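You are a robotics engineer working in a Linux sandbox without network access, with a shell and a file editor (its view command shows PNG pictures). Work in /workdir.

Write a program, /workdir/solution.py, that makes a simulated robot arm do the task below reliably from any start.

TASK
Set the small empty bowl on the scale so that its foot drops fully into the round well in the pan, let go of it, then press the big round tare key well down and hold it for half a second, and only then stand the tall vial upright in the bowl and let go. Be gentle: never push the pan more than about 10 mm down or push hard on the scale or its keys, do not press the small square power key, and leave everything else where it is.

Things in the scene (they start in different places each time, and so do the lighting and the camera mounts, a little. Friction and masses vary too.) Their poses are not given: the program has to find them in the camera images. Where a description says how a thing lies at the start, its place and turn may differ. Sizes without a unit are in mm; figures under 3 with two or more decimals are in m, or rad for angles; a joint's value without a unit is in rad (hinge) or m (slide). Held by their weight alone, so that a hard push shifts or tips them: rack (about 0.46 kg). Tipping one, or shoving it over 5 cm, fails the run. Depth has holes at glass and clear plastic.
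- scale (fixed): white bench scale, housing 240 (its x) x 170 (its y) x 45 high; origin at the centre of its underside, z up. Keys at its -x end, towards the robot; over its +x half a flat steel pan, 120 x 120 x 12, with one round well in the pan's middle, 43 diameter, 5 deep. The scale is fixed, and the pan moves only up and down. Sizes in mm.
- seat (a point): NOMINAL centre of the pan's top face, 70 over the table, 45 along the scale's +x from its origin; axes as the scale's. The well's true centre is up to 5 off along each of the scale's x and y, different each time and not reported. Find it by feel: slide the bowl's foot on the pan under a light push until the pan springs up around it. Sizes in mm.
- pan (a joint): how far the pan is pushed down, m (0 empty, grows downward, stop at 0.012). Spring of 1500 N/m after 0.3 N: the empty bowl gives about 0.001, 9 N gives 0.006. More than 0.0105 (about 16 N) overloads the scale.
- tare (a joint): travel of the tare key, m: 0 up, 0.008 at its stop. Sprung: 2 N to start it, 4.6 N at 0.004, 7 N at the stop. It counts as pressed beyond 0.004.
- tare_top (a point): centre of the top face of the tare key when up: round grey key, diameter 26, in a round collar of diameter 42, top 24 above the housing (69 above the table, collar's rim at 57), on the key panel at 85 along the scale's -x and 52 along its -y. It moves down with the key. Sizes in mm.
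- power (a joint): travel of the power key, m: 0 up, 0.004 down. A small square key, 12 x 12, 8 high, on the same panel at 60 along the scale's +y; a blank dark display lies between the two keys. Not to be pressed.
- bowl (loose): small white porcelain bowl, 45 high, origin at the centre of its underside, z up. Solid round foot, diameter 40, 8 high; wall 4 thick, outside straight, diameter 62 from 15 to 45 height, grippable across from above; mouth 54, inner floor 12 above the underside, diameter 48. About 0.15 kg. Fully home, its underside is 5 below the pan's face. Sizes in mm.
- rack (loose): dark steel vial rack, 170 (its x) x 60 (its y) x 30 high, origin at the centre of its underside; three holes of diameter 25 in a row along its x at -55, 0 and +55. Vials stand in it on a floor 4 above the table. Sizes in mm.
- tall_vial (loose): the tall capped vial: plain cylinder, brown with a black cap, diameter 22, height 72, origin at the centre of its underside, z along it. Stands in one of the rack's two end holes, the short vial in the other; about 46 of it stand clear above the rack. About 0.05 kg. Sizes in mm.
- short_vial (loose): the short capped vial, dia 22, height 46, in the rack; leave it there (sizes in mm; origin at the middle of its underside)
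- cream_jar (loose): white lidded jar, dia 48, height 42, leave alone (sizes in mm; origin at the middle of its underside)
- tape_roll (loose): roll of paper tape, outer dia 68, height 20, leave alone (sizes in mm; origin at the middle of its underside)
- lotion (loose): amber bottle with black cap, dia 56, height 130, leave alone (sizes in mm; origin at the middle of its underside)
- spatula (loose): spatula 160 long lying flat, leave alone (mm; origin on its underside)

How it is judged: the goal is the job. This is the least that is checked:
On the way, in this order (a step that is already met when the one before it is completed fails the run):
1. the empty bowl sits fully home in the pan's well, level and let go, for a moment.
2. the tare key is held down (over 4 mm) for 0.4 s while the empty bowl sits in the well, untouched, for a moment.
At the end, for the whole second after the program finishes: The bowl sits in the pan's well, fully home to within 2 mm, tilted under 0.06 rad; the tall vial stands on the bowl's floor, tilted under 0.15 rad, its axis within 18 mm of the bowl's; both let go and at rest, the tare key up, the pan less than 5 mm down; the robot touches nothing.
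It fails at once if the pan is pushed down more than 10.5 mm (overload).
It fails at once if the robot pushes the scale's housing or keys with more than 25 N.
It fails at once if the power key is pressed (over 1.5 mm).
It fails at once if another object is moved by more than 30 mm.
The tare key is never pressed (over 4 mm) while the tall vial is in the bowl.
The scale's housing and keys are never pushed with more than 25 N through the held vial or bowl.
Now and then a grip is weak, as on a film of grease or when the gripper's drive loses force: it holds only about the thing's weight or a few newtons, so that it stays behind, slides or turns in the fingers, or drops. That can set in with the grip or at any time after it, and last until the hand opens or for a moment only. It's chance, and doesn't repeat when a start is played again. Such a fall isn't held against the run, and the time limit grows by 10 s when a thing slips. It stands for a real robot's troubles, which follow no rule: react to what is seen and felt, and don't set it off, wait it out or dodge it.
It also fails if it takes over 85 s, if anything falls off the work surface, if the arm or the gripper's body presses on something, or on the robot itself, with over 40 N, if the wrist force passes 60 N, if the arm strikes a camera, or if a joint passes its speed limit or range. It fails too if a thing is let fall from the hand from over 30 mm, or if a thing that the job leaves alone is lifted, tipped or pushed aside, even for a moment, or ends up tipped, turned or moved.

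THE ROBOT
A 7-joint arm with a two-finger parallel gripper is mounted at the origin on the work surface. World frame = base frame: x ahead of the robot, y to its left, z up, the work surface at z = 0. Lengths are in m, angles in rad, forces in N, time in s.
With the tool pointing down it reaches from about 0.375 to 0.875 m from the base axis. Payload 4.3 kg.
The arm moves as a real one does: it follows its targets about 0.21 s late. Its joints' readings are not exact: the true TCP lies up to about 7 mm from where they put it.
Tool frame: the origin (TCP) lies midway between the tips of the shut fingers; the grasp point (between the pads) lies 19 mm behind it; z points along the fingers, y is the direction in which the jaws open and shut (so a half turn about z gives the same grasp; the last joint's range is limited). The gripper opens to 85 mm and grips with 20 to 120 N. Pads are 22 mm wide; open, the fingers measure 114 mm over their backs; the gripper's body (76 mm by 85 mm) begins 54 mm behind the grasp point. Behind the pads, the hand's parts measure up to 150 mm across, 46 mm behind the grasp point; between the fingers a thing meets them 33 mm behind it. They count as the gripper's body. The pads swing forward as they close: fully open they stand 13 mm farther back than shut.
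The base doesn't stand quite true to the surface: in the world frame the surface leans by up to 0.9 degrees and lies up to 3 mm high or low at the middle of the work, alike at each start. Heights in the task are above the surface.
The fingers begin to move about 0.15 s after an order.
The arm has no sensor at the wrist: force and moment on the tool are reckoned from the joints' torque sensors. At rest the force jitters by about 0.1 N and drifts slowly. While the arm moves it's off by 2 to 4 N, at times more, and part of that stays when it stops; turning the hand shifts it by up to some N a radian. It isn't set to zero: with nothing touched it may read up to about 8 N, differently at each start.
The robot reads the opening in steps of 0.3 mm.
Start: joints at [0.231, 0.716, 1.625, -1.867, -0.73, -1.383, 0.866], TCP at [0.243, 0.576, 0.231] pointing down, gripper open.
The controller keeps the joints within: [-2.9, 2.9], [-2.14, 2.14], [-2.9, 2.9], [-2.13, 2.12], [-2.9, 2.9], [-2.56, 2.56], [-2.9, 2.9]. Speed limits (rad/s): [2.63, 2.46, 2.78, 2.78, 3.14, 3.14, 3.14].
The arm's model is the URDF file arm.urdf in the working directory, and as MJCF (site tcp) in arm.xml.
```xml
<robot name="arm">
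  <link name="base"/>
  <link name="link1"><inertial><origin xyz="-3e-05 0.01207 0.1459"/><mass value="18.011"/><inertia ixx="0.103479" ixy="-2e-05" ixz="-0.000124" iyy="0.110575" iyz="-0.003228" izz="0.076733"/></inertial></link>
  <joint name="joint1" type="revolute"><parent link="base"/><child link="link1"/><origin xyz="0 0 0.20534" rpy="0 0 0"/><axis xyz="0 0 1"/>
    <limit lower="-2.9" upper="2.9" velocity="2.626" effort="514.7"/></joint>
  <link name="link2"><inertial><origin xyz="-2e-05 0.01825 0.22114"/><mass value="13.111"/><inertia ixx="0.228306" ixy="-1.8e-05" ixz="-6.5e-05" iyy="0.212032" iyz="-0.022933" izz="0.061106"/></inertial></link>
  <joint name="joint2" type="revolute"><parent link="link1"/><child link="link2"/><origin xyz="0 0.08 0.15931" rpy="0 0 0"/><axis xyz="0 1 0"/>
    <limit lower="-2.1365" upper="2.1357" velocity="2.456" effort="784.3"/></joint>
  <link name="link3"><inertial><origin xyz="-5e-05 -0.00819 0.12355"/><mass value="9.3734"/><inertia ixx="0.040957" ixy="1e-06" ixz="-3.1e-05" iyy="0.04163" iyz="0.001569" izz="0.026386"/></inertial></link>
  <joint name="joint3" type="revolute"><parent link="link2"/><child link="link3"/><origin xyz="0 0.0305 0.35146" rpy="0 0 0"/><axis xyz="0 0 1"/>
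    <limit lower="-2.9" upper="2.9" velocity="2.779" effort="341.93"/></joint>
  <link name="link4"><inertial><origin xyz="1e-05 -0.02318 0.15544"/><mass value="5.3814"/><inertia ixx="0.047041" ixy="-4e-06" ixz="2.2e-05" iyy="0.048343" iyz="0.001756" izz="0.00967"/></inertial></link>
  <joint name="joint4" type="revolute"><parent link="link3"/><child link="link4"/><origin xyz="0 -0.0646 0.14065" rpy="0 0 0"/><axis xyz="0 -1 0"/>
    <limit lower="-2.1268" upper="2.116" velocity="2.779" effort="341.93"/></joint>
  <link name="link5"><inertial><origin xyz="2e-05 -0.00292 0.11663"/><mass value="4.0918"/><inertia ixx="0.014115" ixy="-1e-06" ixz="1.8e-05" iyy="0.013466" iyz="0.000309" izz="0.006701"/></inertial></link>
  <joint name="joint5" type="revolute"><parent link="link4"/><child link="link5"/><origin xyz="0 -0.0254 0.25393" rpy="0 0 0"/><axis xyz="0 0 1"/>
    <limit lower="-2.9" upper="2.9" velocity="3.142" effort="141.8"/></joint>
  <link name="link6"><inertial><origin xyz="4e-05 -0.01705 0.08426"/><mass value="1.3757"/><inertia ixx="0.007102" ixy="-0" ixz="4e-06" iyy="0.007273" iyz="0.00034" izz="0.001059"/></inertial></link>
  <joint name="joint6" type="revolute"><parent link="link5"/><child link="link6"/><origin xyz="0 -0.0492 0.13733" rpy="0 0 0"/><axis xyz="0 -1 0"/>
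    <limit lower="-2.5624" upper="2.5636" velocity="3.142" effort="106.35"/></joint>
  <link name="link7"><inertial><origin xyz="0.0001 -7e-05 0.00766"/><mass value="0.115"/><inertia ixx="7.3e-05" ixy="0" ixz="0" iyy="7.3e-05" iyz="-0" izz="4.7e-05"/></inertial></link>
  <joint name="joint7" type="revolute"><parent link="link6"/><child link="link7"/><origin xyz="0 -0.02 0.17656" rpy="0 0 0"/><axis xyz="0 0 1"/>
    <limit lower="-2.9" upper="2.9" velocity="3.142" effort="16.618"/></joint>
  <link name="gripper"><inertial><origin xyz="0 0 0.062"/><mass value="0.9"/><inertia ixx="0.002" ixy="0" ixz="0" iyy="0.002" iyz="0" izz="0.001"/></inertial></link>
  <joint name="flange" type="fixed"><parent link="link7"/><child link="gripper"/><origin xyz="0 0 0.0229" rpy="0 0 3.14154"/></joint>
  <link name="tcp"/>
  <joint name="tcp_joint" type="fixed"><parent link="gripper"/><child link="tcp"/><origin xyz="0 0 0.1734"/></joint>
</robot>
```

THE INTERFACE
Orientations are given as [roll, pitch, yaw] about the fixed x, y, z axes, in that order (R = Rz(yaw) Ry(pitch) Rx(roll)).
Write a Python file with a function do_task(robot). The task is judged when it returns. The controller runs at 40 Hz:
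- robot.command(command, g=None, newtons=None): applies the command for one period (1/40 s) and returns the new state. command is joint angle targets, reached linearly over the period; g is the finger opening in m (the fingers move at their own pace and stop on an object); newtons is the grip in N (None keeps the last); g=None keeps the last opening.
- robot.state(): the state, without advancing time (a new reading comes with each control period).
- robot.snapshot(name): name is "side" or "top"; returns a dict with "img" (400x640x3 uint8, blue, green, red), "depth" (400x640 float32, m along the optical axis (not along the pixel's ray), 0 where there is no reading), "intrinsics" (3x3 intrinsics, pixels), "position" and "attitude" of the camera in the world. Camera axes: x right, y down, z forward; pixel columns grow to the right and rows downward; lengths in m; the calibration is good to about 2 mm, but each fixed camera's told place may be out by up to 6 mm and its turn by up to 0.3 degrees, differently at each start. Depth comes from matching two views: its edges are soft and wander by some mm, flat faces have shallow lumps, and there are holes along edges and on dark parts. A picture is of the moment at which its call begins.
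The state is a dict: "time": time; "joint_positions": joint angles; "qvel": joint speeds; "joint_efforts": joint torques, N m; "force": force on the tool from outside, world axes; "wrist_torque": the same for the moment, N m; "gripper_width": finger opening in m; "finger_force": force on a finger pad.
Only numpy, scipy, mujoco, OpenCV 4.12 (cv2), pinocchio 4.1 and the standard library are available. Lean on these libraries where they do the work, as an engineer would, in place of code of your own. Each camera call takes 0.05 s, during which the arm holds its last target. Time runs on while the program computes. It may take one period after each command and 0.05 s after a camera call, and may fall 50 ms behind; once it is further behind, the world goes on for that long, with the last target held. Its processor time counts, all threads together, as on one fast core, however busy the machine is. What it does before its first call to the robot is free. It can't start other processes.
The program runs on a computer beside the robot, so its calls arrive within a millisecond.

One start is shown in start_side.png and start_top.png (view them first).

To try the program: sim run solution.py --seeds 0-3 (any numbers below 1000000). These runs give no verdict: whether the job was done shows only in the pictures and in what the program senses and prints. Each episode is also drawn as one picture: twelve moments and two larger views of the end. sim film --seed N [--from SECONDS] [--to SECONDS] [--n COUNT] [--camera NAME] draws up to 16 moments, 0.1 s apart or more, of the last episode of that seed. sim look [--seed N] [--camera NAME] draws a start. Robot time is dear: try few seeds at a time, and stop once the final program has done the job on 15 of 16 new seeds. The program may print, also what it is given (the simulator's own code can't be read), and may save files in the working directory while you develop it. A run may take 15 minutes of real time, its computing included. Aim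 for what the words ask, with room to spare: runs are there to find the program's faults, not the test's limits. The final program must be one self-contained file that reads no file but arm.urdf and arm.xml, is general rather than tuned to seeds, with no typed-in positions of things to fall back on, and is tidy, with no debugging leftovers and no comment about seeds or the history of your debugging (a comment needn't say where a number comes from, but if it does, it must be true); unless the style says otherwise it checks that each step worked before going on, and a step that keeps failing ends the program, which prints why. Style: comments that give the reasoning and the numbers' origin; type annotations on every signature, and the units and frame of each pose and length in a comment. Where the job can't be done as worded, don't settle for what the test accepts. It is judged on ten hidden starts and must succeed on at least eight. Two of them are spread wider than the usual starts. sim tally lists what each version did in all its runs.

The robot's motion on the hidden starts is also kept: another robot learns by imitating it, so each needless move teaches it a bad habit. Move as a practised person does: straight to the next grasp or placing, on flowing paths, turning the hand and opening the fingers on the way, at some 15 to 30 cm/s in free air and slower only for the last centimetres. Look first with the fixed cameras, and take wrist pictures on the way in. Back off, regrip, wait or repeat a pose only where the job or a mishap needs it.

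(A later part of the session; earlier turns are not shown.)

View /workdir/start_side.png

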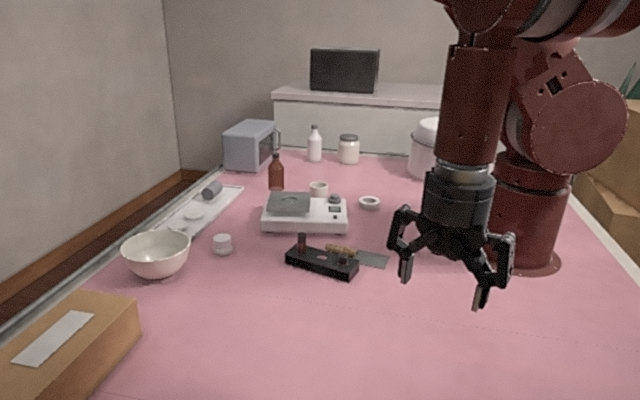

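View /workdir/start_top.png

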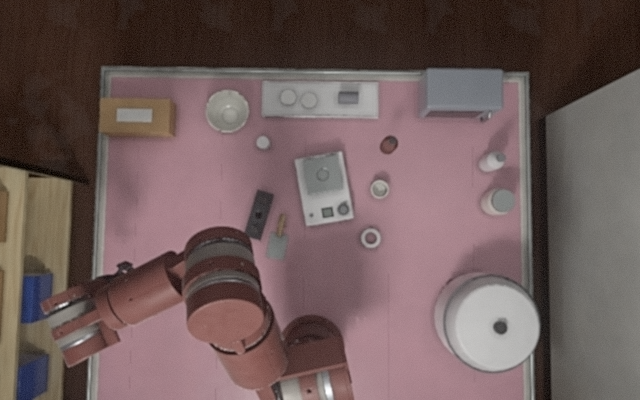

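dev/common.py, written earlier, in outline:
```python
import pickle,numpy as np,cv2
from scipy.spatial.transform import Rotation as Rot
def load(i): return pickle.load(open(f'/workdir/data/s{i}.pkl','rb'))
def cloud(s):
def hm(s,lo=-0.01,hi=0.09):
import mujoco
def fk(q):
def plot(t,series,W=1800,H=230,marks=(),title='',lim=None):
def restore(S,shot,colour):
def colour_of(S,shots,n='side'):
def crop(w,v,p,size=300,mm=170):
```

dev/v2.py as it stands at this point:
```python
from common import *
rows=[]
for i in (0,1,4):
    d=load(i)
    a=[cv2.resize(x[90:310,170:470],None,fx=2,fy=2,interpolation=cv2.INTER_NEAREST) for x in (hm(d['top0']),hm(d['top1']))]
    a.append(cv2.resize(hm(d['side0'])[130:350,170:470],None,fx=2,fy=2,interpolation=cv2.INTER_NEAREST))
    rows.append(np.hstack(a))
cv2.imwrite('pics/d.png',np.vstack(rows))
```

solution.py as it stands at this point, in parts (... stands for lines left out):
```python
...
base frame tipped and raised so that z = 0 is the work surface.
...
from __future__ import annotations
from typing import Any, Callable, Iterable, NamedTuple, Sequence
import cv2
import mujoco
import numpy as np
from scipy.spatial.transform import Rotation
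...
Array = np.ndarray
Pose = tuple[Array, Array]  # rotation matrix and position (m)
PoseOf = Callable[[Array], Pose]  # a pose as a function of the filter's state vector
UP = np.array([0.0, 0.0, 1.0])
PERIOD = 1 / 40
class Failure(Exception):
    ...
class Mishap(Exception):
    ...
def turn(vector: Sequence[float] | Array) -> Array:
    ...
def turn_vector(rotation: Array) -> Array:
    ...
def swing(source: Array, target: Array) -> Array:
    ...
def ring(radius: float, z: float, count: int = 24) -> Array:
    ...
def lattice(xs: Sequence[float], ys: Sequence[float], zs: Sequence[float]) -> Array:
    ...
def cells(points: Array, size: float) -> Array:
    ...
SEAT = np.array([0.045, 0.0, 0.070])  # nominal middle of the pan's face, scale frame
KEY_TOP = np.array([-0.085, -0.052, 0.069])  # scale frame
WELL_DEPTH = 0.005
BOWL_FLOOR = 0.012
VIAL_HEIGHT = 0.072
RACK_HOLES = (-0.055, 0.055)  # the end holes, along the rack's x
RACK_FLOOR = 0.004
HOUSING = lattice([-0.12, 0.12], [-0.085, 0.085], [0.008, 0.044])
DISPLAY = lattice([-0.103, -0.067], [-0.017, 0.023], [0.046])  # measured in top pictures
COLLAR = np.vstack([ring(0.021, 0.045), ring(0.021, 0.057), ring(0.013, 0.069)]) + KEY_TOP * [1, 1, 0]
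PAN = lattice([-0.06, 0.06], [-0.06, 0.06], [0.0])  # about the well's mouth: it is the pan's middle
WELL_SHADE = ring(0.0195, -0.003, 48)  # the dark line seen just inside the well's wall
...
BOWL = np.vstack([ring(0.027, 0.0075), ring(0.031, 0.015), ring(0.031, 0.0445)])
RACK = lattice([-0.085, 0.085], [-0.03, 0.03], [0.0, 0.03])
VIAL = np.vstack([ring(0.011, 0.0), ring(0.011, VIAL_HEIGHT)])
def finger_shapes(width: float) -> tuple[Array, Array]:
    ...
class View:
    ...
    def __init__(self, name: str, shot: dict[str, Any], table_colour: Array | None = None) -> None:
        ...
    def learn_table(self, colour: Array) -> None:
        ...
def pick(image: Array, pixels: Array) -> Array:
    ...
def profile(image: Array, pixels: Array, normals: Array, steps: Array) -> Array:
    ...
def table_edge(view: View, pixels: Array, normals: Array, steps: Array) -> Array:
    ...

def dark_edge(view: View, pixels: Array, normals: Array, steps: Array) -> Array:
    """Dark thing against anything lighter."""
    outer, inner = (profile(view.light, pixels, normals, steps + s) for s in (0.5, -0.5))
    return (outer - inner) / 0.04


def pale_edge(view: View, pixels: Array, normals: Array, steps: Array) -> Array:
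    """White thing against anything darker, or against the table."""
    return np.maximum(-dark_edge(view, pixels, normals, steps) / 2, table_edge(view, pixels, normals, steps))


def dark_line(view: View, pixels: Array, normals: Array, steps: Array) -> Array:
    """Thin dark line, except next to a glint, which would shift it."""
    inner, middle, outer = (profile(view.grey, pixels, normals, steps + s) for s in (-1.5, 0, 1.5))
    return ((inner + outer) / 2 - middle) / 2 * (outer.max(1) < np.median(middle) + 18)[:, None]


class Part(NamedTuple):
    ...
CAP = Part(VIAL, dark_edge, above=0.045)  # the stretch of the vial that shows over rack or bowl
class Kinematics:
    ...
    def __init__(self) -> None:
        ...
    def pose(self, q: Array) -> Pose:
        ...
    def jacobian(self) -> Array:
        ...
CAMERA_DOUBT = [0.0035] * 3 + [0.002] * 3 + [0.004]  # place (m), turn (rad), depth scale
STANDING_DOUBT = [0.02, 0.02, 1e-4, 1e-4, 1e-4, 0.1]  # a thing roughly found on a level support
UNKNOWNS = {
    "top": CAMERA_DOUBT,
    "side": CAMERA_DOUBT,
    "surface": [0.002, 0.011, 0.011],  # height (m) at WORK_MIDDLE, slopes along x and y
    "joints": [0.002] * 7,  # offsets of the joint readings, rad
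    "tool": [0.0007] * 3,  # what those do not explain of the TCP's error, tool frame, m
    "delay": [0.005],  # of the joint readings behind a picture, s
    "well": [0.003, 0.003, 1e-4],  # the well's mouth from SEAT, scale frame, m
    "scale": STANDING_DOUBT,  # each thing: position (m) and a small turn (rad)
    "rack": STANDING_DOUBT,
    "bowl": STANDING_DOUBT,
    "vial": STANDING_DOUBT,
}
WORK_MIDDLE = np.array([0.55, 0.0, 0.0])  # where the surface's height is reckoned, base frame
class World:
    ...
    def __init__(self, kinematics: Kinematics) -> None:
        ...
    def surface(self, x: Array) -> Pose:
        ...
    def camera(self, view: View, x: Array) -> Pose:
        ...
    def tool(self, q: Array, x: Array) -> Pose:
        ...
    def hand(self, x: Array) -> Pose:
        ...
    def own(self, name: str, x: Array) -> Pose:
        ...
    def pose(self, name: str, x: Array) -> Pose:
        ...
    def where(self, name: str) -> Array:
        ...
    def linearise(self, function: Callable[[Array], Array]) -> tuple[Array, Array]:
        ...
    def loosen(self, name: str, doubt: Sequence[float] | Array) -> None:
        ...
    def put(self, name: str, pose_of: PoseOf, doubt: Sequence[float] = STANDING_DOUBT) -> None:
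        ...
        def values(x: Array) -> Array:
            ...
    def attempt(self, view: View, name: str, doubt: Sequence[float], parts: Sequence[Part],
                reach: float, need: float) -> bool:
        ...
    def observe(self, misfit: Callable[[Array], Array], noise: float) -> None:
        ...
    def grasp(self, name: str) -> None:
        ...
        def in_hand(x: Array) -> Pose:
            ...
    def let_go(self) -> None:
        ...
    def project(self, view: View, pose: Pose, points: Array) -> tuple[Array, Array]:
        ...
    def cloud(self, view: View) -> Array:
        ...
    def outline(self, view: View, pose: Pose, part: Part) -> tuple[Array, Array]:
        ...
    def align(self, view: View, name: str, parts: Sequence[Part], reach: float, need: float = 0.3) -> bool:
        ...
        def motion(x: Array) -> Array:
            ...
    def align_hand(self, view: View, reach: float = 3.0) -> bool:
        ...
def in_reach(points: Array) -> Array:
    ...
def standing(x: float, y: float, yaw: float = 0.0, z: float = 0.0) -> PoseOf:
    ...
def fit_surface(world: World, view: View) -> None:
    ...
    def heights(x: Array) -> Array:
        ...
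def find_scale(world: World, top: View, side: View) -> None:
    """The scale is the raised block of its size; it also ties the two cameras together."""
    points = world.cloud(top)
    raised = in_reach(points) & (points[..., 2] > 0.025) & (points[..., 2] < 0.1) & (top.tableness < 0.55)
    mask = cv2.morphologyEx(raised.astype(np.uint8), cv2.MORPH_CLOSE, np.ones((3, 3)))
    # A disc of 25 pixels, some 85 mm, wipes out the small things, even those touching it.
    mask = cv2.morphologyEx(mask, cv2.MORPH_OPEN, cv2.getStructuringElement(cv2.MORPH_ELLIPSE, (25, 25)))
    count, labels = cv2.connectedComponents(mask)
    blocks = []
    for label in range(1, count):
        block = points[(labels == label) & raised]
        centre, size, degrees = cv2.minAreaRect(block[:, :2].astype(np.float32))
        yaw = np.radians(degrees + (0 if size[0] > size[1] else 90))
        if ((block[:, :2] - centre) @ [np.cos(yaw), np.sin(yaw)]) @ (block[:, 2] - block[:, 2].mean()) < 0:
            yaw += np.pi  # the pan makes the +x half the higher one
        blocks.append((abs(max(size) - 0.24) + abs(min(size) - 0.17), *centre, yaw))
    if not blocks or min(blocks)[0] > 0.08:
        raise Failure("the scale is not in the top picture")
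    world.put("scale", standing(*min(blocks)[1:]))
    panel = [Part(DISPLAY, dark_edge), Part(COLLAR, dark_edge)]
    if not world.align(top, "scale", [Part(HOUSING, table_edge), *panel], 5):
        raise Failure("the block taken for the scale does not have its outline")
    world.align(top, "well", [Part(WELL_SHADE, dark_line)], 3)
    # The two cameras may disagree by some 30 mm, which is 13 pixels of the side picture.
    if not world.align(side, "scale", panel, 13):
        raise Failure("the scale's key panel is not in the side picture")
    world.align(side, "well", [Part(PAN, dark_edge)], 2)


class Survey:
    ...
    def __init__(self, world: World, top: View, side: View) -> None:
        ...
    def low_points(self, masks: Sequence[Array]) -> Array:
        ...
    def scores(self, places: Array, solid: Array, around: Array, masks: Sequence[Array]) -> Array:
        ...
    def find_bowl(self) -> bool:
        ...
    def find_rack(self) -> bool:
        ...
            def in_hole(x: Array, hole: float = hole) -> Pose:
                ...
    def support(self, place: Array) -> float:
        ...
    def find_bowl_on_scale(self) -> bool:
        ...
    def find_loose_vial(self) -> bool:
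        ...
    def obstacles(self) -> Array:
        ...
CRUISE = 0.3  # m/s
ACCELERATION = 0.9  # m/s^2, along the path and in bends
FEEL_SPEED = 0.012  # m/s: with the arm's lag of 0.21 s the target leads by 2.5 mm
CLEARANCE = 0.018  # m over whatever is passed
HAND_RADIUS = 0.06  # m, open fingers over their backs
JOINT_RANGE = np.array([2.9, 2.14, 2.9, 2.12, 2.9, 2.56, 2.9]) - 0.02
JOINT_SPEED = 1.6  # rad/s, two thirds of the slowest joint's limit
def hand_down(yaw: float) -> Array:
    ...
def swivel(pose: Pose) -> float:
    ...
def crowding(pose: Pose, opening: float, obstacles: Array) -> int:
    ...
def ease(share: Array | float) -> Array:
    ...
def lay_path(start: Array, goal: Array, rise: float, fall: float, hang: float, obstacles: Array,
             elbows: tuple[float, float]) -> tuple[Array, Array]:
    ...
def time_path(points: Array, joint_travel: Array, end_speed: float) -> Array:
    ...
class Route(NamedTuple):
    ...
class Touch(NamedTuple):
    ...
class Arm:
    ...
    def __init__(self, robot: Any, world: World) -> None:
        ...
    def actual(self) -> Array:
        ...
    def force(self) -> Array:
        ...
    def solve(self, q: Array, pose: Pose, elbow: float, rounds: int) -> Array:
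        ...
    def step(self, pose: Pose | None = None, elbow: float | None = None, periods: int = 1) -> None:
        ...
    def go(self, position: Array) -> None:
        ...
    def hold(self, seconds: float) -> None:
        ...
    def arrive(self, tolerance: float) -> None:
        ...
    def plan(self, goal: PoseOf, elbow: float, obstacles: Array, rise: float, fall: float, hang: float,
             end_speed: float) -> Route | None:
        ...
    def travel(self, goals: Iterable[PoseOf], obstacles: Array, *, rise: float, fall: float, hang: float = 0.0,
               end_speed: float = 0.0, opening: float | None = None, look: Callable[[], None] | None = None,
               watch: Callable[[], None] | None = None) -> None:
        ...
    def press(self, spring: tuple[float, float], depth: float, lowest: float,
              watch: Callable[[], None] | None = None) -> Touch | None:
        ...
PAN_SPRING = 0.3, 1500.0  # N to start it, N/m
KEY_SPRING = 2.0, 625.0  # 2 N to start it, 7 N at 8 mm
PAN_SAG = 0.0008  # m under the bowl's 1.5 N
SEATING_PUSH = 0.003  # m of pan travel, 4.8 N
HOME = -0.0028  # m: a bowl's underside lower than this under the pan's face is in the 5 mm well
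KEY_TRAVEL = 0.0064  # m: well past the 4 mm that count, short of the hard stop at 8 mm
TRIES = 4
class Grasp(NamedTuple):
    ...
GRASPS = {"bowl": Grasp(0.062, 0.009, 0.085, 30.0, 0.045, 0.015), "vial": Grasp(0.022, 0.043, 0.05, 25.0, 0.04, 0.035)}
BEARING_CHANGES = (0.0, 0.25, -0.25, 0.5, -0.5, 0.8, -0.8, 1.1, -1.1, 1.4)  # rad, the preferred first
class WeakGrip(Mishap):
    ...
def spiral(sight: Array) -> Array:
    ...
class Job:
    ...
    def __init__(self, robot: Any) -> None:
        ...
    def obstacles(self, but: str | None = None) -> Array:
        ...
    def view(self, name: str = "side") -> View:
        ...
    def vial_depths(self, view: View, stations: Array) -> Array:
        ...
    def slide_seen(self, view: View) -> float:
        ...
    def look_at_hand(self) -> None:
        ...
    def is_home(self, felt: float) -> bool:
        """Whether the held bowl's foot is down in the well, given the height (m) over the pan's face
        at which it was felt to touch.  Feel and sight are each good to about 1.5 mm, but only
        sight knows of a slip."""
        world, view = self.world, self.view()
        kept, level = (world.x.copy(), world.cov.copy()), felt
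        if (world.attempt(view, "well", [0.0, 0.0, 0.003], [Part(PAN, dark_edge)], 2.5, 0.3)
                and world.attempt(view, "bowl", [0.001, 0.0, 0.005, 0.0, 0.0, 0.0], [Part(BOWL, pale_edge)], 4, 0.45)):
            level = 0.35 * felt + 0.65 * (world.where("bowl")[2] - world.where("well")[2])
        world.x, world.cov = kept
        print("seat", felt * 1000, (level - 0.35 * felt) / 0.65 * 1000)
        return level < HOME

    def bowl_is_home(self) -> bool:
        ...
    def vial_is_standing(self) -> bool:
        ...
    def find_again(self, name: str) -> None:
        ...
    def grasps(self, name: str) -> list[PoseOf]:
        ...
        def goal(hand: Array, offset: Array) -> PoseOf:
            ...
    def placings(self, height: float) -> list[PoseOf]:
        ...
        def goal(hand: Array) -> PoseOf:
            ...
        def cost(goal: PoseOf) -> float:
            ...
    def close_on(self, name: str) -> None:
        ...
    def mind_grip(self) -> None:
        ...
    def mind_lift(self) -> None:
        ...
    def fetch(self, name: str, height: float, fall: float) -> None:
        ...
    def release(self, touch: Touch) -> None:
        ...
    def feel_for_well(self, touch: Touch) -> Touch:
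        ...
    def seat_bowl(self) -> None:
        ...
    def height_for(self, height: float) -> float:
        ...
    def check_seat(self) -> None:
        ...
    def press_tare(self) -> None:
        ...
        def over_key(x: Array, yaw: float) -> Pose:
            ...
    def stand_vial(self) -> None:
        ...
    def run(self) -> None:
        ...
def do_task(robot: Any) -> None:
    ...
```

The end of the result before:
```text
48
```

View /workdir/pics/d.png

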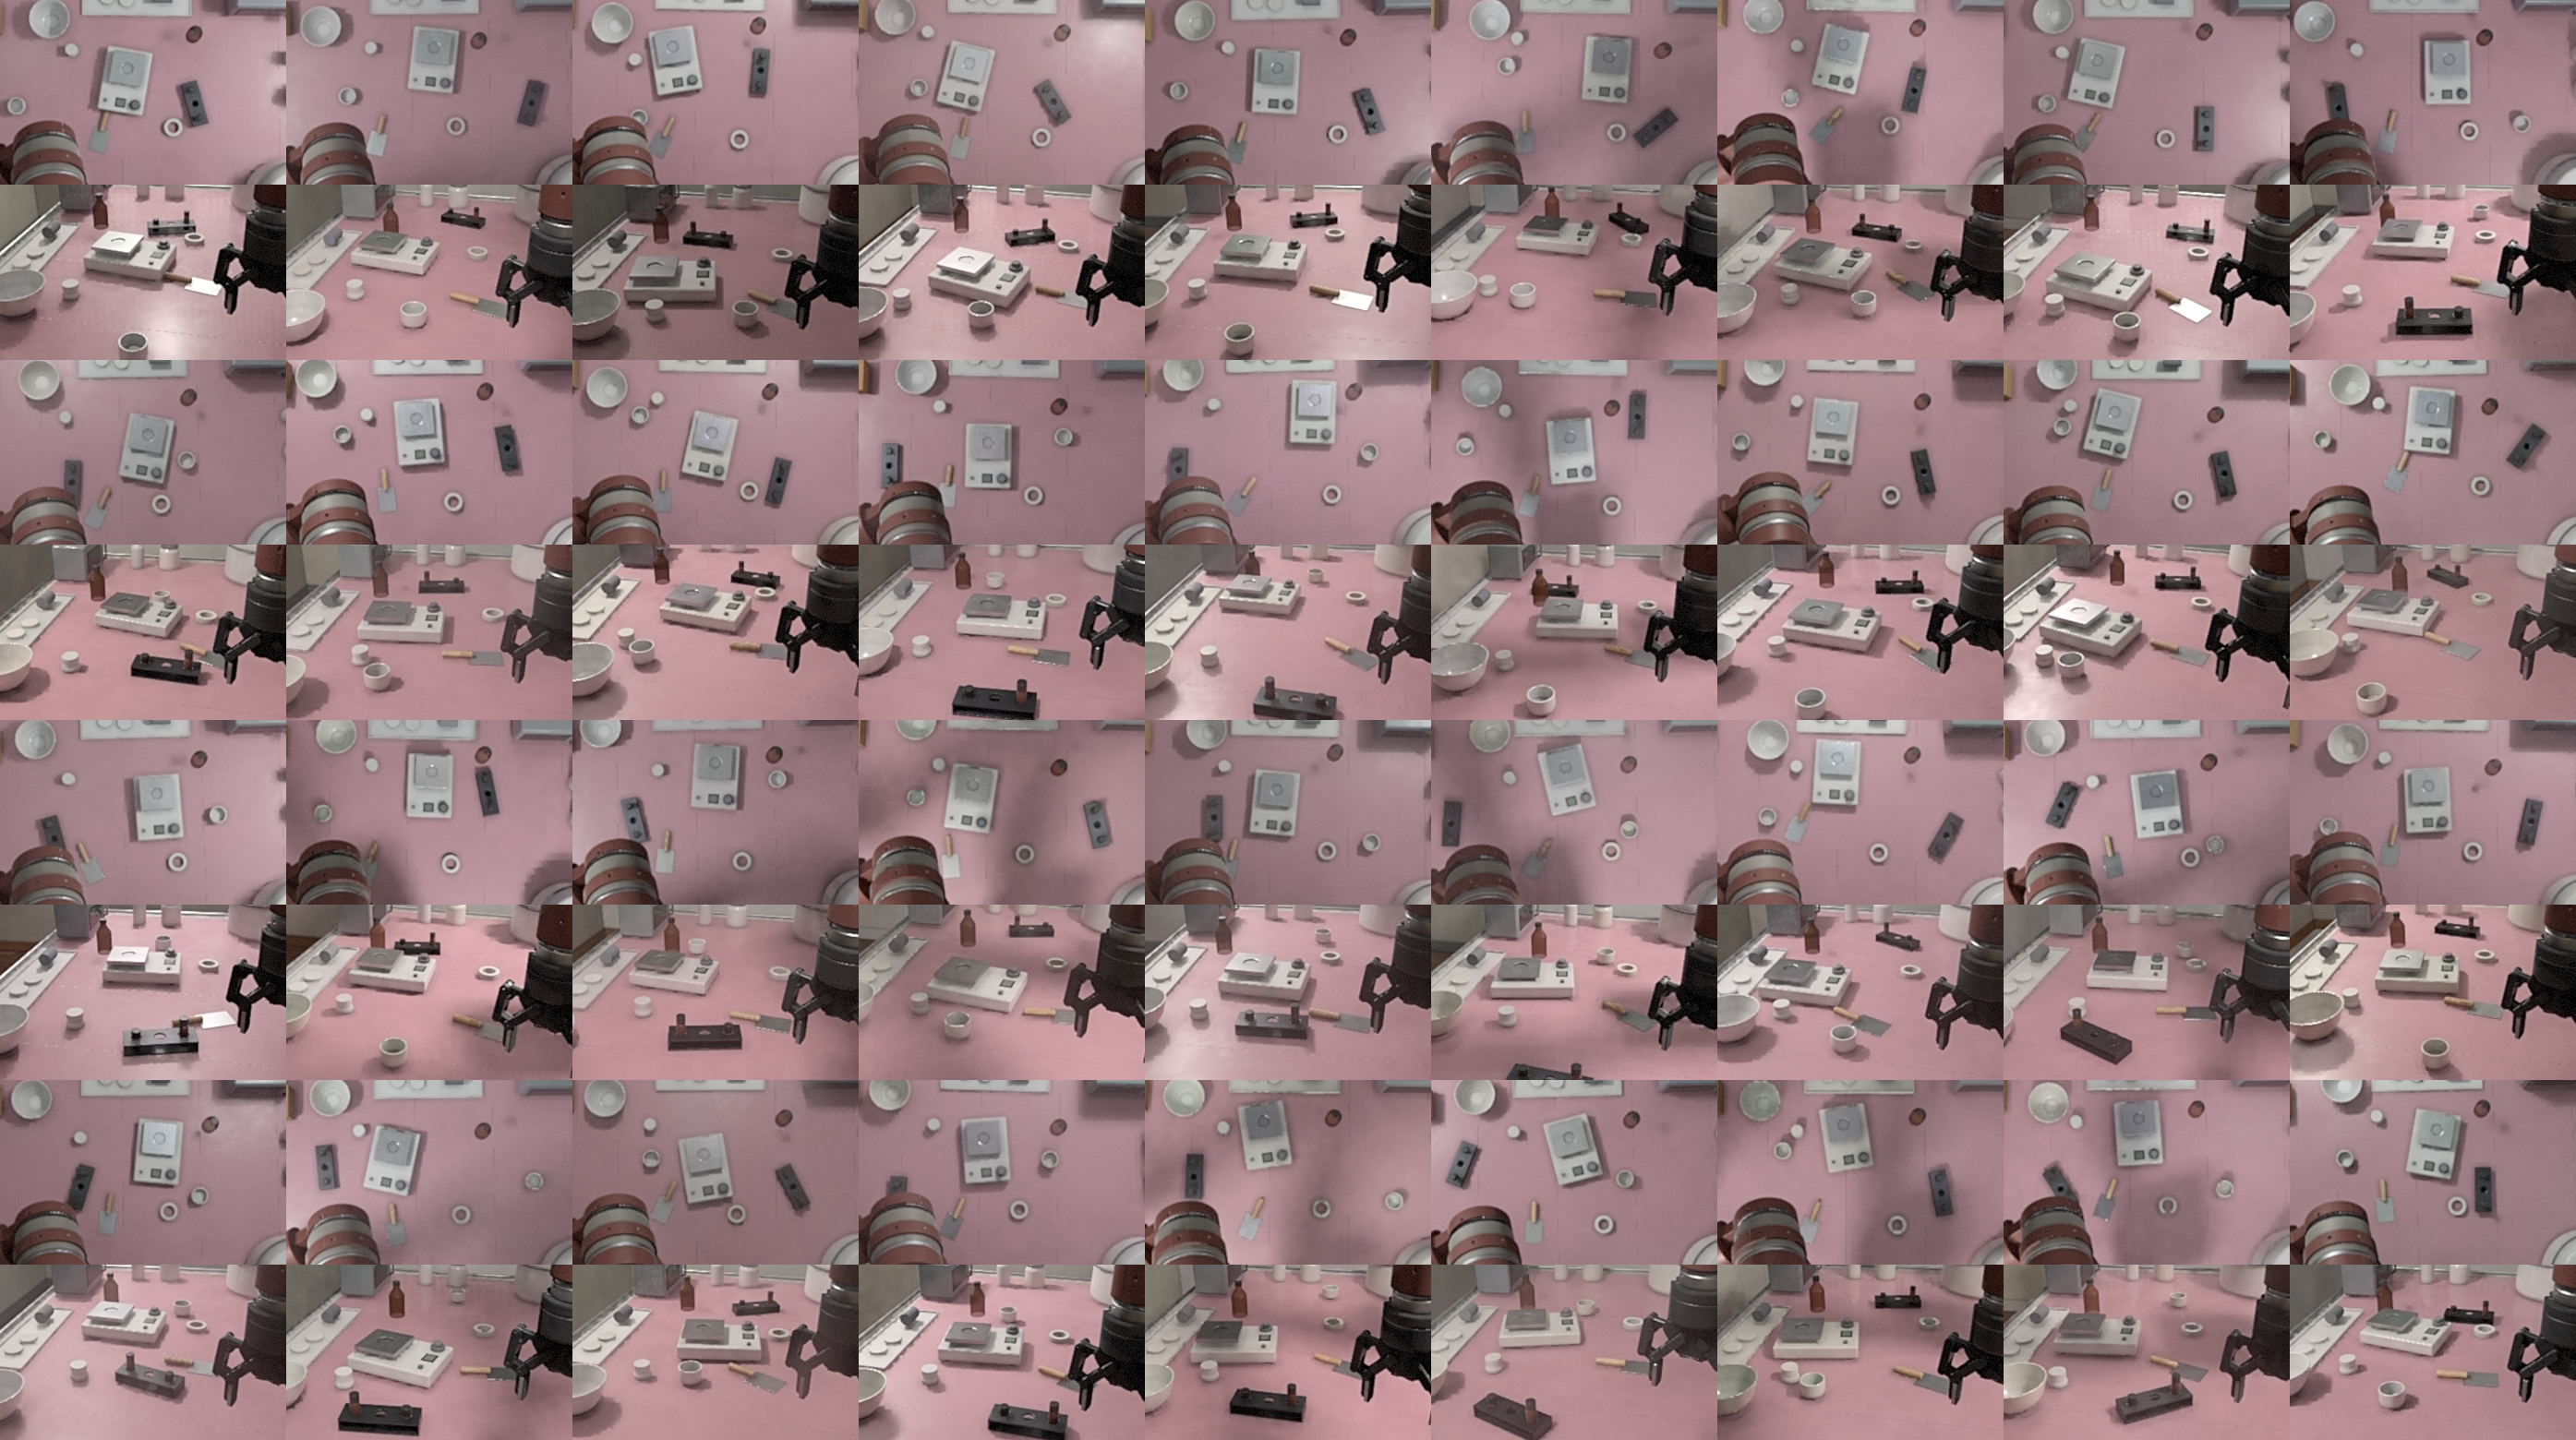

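```bash
cd /workdir; python - <<'E'
s=open('solution.py').read()
a=s.index("def pale_edge("); b=s.index("def dark_line(")
s=s[:a]+'''def any_edge(view: View, pixels: Array, normals: Array, steps: Array) -> Array:
    """A change of light or colour either way: steel and porcelain may be the lighter or the darker."""
    outer, inner = (profile(view.light, pixels, normals, steps + s) for s in (0.5, -0.5))
    tint = profile(view.tint, pixels, normals, steps + 1) - profile(view.tint, pixels, normals, steps - 1)
    return np.hypot((outer - inner) / 0.08, tint / 0.22)


'''+s[b:]
s=s.replace("pale_edge","any_edge").replace("Part(PAN, dark_edge)","Part(PAN, any_edge)")
open('solution.py','w').write(s)
E
cat > dev/sv.py <<'E'
import sys,os; sys.path.insert(0,'/workdir')
from common import *
import solution as S, time
np.set_printoptions(precision=1,suppress=True,linewidth=220,floatmode='fixed')
class Fake:
    def __init__(s,d): s.d=d
    def state(s): return s.d['s']
    def snapshot(s,n): return s.d[n+'0']
old=S.World.align; L=[]
def al(w,v,name,parts,reach,need=.3):
    p=w.where(name); lo,hi=0,1; k=(w.x.copy(),w.cov.copy())
    for _ in range(5):
        m=(lo+hi)/2
        if old(w,v,name,parts,reach,m): lo=m
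        else: hi=m
        w.x,w.cov=k[0].copy(),k[1].copy()
    wl=w.x[w.at['well']].copy(); r=old(w,v,name,parts,reach,need); L.append((name[:2]+v.name[0],lo,r,(w.where(name)-p)*1000,(w.x[w.at['well']]-wl)*1000)); return r
S.World.align=al
tiles=[];W=[]
for i in range(48):
    d=load(i); L.clear()
    try: j=S.Job(Fake(d))
    except S.Failure as e: print(i,'FAIL',e); continue
    w=j.world; W.append(np.r_[L[3][4][:2],w.x[w.at['well']][:2]*1000,w.x[w.at['surface']]*1000])
    print(i,' '.join('%s%s%.2f'%(l[0],' ' if l[2] else '!',l[1]) for l in L),'| pan d',L[3][4][:2],'well',w.x[w.at['well']][:2]*1000,'bowl side d',[l[3][:2] for l in L if l[0]=='bos'][-1])
    row=[]
    for n,nm,c,mm in (('top','bowl',S.BOWL,120),('side','well',S.PAN,190),('side','vial',S.VIAL,190)):
        v=S.View(n,d[n+'0']); po=w.pose(nm,w.x); im,m=crop(w,v,po[1]+[0,0,.03*(nm!='well')],130,mm)
        for q in m(w.project(v,po,w.outline(v,po,S.Part(c,None))[0])[0])[::2]: cv2.circle(im,tuple(q),0,(0,255,0),-1)
        row.append(im)
    cv2.putText(row[0],str(i),(0,12),0,.5,(0,255,255)); tiles.append(np.hstack(row))
tiles+=[tiles[0]*0]*(-len(tiles)%5)
cv2.imwrite('pics/d.png',np.vstack([np.hstack(tiles[i:i+5]) for i in range(0,len(tiles),5)]))
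print(np.mean(W,0),np.std(W,0))
E
OMP_NUM_THREADS=1 python dev/sv.py
```

View /workdir/pics/d.png

```text
0 sct 0.94 wet 0.88 scs 0.84 wes 0.97 bot 0.91 bos 0.50 rat 0.81 ras 0.84 vis 0.94 has 0.53 | pan d [-0.1  0.2] well [4.0 3.4] bowl side d [ 0.1 -0.0]
1 sct 0.94 wet 0.91 scs 0.78 wes 0.78 bot 0.69 bos 0.84 rat 0.94 ras 0.88 vis 0.97 has 0.66 | pan d [-0.7  0.1] well [-2.4 -0.4] bowl side d [-0.3 -1.9]
2 sct 0.94 wet 0.81 scs 0.94 wes 0.94 bot 0.94 bos 0.97 rat 0.91 ras 0.84 vis 0.94 has 0.53 | pan d [ 0.3 -0.0] well [1.5 2.5] bowl side d [ 0.1 -0.2]
3 sct 0.94 wet 0.88 scs 0.94 wes 0.78 bot 0.91 bos 0.75 rat 0.94 ras 0.81 vis 0.97 has 0.78 | pan d [-0.1 -0.1] well [-3.6 -0.6] bowl side d [-0.3  0.1]
4 sct 0.91 wet 0.91 scs 0.94 wes 0.72 bot 0.69 bos 0.69 rat 0.97 ras 0.88 vis 0.97 has 0.75 | pan d [ 0.4 -0.0] well [ 1.5 -2.2] bowl side d [-2.5 -3.3]
5 sct 0.88 wet 0.78 scs 0.91 wes 0.97 bot 0.97 bos 0.81 rat 0.84 ras 0.84 vis 0.97 has 0.75 | pan d [-0.0 -0.2] well [-4.3 -0.8] bowl side d [ 0.3 -0.4]
6 sct 0.97 wet 0.97 scs 0.81 wes 0.66 bot 0.88 bos 0.81 rat 0.69 ras 0.84 vis 0.94 has 0.66 | pan d [ 0.8 -0.0] well [5.5 1.7] bowl side d [-0.4  0.0]
7 sct 0.91 wet 0.69 scs 0.91 wes 0.84 bot 0.91 bos 0.78 rat 0.94 ras 0.91 vis 0.97 has 0.75 | pan d [-1.1 -0.1] well [-1.3  4.4] bowl side d [ 1.0 -0.8]
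8 sct 0.91 wet 0.88 scs 0.72 wes 0.97 bot 0.94 bos 0.91 rat 0.91 ras 0.81 vis 0.97 has 0.75 | pan d [-0.1 -0.0] well [ 4.6 -2.2] bowl side d [-0.3 -0.1]
9 sct 0.94 wet 0.88 scs 0.84 wes 0.84 bot 0.84 bos 0.75 rat 0.50 ras 0.84 vis 0.94 has!0.38 | pan d [-0.7  0.2] well [1.6 4.4] bowl side d [-0.0 -0.1]
10 sct 0.91 wet 0.88 scs 0.78 wes 0.88 bot 0.91 bos 0.78 rat 0.94 ras 0.88 vis 0.97 has 0.72 | pan d [0.2 0.3] well [ 0.4 -2.9] bowl side d [-1.4 -2.0]
11 sct 0.91 wet 0.81 scs 0.47 wes 0.81 bot!0.25 bos!0.00 bot 0.59 bos 0.75 rat 0.97 ras 0.94 vis 0.97 has 0.78 | pan d [ 0.5 -0.1] well [-2.3  3.7] bowl side d [-1.2 -2.4]
12 sct 0.94 wet 0.91 scs 0.62 wes 0.97 bot 0.97 bos!0.38 rat 0.91 ras 0.81 vis 0.66 has 0.66 | pan d [-0.6  0.4] well [-1.3 -2.6] bowl side d [0.0 0.0]
13 sct 0.88 wet 0.78 scs 0.59 wes 0.97 bot 0.97 bos 0.81 rat 0.84 ras 0.88 vis 0.97 has 0.66 | pan d [-0.2 -0.2] well [-4.2  4.3] bowl side d [-1.1 -2.7]
14 sct 0.91 wet 0.91 scs 0.78 wes 0.91 bot!0.34 bos!0.00 bot 0.56 bos 0.78 rat 0.94 ras 0.94 vis 0.97 has 0.69 | pan d [-0.7  0.0] well [ 2.8 -0.2] bowl side d [-0.4 -1.6]
15 sct 0.91 wet 0.88 scs 0.81 wes 0.97 bot 0.97 bos!0.09 rat 0.91 ras 0.91 vis 0.97 has 0.66 | pan d [-0.4 -0.4] well [ 1.3 -3.6] bowl side d [0.0 0.0]
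16 sct 0.94 wet 0.78 scs 0.69 wes 0.94 bot 0.88 bos 0.69 rat 0.81 ras 0.88 vis 0.84 has 0.69 | pan d [-0.5 -0.5] well [ 1.8 -4.5] bowl side d [-0.8 -4.3]
17 sct 0.94 wet 0.81 scs 0.81 wes 0.91 bot 0.81 bos 0.84 rat 0.91 ras 0.84 vis 0.97 has 0.69 | pan d [0.1 0.0] well [-2.8 -0.8] bowl side d [-1.7 -2.5]
18 sct 0.94 wet 0.91 scs 0.88 wes 0.72 bot 0.94 bos 0.81 rat 0.94 ras 0.88 vis 0.97 has 0.62 | pan d [0.5 0.2] well [5.4 0.6] bowl side d [-1.1 -1.8]
19 sct 0.94 wet 0.91 scs 0.75 wes 0.97 bot 0.97 bos 0.50 rat 0.88 ras 0.88 vis 0.97 has 0.56 | pan d [-0.8 -0.1] well [-1.7  3.2] bowl side d [ 0.5 -1.9]
20 sct 0.91 wet 0.88 scs 0.75 wes 0.66 bot 0.69 bos 0.97 rat 0.62 ras 0.88 vis 0.97 has 0.50 | pan d [ 0.9 -0.1] well [ 0.3 -4.0] bowl side d [-0.0  0.3]
21 sct 0.94 wet 0.81 scs 0.69 wes 0.91 bot 0.97 bos 0.81 rat 0.66 ras 0.88 vis 0.94 has 0.66 | pan d [-1.2 -0.3] well [1.1 5.4] bowl side d [ 0.1 -0.3]
22 sct 0.84 wet 0.75 scs 0.88 wes 0.75 bot 0.88 bos 0.56 rat 0.91 ras 0.88 vis 0.97 has 0.75 | pan d [-0.8 -0.1] well [0.6 4.5] bowl side d [-0.5 -2.6]
23 sct 0.94 wet 0.88 scs 0.81 wes 0.81 bot 0.91 bos 0.50 rat 0.94 ras 0.91 vis 0.97 has 0.72 | pan d [-0.6  0.5] well [2.9 3.0] bowl side d [-0.9 -0.7]
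24 sct 0.91 wet 0.97 scs 0.69 wes 0.84 bot 0.88 bos 0.97 rat 0.78 ras 0.84 vis 0.91 has 0.59 | pan d [-1.0 -0.3] well [1.5 1.4] bowl side d [-0.1 -0.3]
25 sct 0.94 wet 0.78 scs 0.78 wes 0.94 bot!0.44 bos!0.09 bot 0.78 bos 0.84 rat 0.56 ras 0.88 vis 0.97 has 0.69 | pan d [ 0.5 -0.2] well [-3.4 -3.3] bowl side d [-0.7  0.6]
26 sct 0.94 wet 0.91 scs 0.53 wes 0.75 bot 0.94 bos 0.84 rat 0.94 ras 0.69 vis 0.97 has 0.69 | pan d [-0.3  0.1] well [3.0 0.4] bowl side d [-3.8 -2.2]
27 sct 0.91 wet 0.81 scs 0.62 wes 0.88 bot 0.81 bos 0.75 rat 0.81 ras 0.88 vis 0.97 has 0.72 | pan d [-1.0 -0.3] well [5.4 2.7] bowl side d [ 1.8 -2.2]
28 sct 0.88 wet 0.91 scs 0.84 wes 0.97 bot 0.97 bos!0.28 rat 0.94 ras 0.88 vis 0.97 has 0.59 | pan d [-0.0 -0.0] well [-3.5 -1.5] bowl side d [0.0 0.0]
29 sct 0.97 wet 0.88 scs 0.91 wes 0.91 bot 0.91 bos 0.69 rat 0.88 ras 0.84 vis 0.97 has 0.66 | pan d [-0.2 -0.4] well [-2.9 -3.7] bowl side d [ 1.8 -3.3]
30 sct 0.94 wet 0.94 scs 0.56 wes 0.97 bot 0.88 bos 0.81 rat 0.56 ras 0.69 vis 0.91 has 0.59 | pan d [ 0.5 -0.2] well [3.2 2.6] bowl side d [ 0.0 -0.1]
31 sct 0.91 wet 0.78 scs 0.50 wes 0.91 bot 0.94 bos 0.91 rat 0.94 ras 0.84 vis 0.97 has 0.72 | pan d [ 0.2 -0.1] well [ 2.6 -5.4] bowl side d [-2.7 -2.1]
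32 sct 0.91 wet 0.81 scs 0.88 wes 0.91 bot 0.94 bos 0.94 rat 0.78 ras 0.88 vis 0.97 has 0.69 | pan d [-0.2 -0.3] well [1.6 5.7] bowl side d [ 0.1 -0.2]
33 sct 0.97 wet 0.94 scs 0.75 wes 0.59 bot 0.94 bos 0.78 rat 0.91 ras 0.91 vis 0.84 has 0.72 | pan d [-0.4 -0.3] well [ 1.0 -0.4] bowl side d [-0.3 -1.6]
34 sct 0.94 wet 0.75 scs 0.84 wes 0.97 bot!0.12 bos!0.03 bot!0.00 bos!0.00 bot!0.38 bos!0.41 bot!0.09 bos!0.12 bot!0.31 bos!0.19 bot 0.91 bos 0.75 rat 0.78 ras 0.84 vis!0.56 vis!0.16 has 0.66 | pan d [ 0.4 -0.4] well [ 2.3 -3.2] bowl side d [-0.4  0.4]
35 sct 0.94 wet 0.81 scs 0.91 wes 0.62 bot 0.88 bos 0.75 rat 0.84 ras 0.88 vis 0.84 has 0.69 | pan d [-0.2  0.2] well [-3.9 -4.9] bowl side d [ 0.2 -0.2]
36 sct 0.91 wet 0.91 scs 0.72 wes 0.75 bot 0.91 bos 0.72 rat 0.88 ras 0.84 vis 0.97 has 0.78 | pan d [-0.2  0.4] well [ 3.1 -0.1] bowl side d [ 0.4 -0.7]
37 sct 0.97 wet 0.78 scs 0.97 wes 0.94 bot 0.88 bos!0.31 rat 0.94 ras 0.88 vis 0.97 has 0.69 | pan d [-0.7 -0.1] well [-2.2 -1.5] bowl side d [0.0 0.0]
38 sct 0.94 wet 0.69 scs 0.88 wes 0.88 bot 0.62 bos 0.72 rat 0.84 ras 0.91 vis 0.97 has 0.62 | pan d [ 0.1 -0.0] well [ 5.2 -5.1] bowl side d [-2.3 -3.3]
39 sct 0.84 wet 0.84 scs 0.69 wes 0.97 bot 0.91 bos 0.94 rat 0.78 ras 0.84 vis 0.97 has 0.62 | pan d [-0.2  0.2] well [1.9 2.1] bowl side d [-0.0 -0.3]
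40 sct 0.97 wet 0.81 scs 0.75 wes 0.97 bot 0.78 bos!0.00 rat 0.94 ras 0.84 vis 0.94 has 0.69 | pan d [0.8 0.5] well [2.4 4.1] bowl side d [0.0 0.0]
41 sct 0.91 wet 0.69 scs 0.78 wes 0.62 bot 0.88 bos 0.44 rat 0.81 ras 0.88 vis 0.97 has 0.69 | pan d [-0.4 -0.2] well [ 4.1 -1.7] bowl side d [ 0.4 -0.5]
42 sct 0.94 wet 0.81 scs 0.75 wes 0.91 bot 0.84 bos 0.91 rat!0.25 ras 0.84 vis 0.97 has 0.69 | pan d [-1.4  0.2] well [-3.8  4.4] bowl side d [ 0.3 -0.2]
43 sct 0.94 wet 0.88 scs 0.78 wes 0.84 bot 0.88 bos 0.75 rat 0.88 ras 0.84 vis 0.94 has 0.72 | pan d [-0.6 -0.2] well [ 0.7 -2.8] bowl side d [-0.4  0.5]
44 sct 0.94 wet 0.94 scs 0.91 wes 0.97 bot 0.94 bos 0.78 rat 0.91 ras 0.88 vis 0.78 has 0.69 | pan d [-1.0  0.1] well [-3.1  4.2] bowl side d [-0.2 -0.0]
45 sct 0.91 wet 0.94 scs 0.88 wes 0.62 bot 0.88 bos 0.69 rat 0.91 ras 0.91 vis 0.97 has 0.69 | pan d [-0.4  0.1] well [-0.9  2.8] bowl side d [-1.8 -0.3]
46 sct 0.94 wet 0.91 scs 0.84 wes 0.81 bot 0.59 bos 0.81 rat 0.62 ras 0.88 vis 0.94 has 0.62 | pan d [0.5 0.1] well [ 4.1 -4.2] bowl side d [ 0.1 -0.4]
47 sct 0.94 wet 0.88 scs 0.59 wes 0.94 bot 0.97 bos 0.88 rat 0.91 ras 0.88 vis 0.97 has 0.62 | pan d [-0.5 -0.7] well [ 4.8 -1.2] bowl side d [-0.4 -2.3]
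[-0.2 -0.0  0.7  0.2  1.6 -8.5 11.9] [0.6 0.2 3.0 3.2 0.9 1.9 1.4]
```

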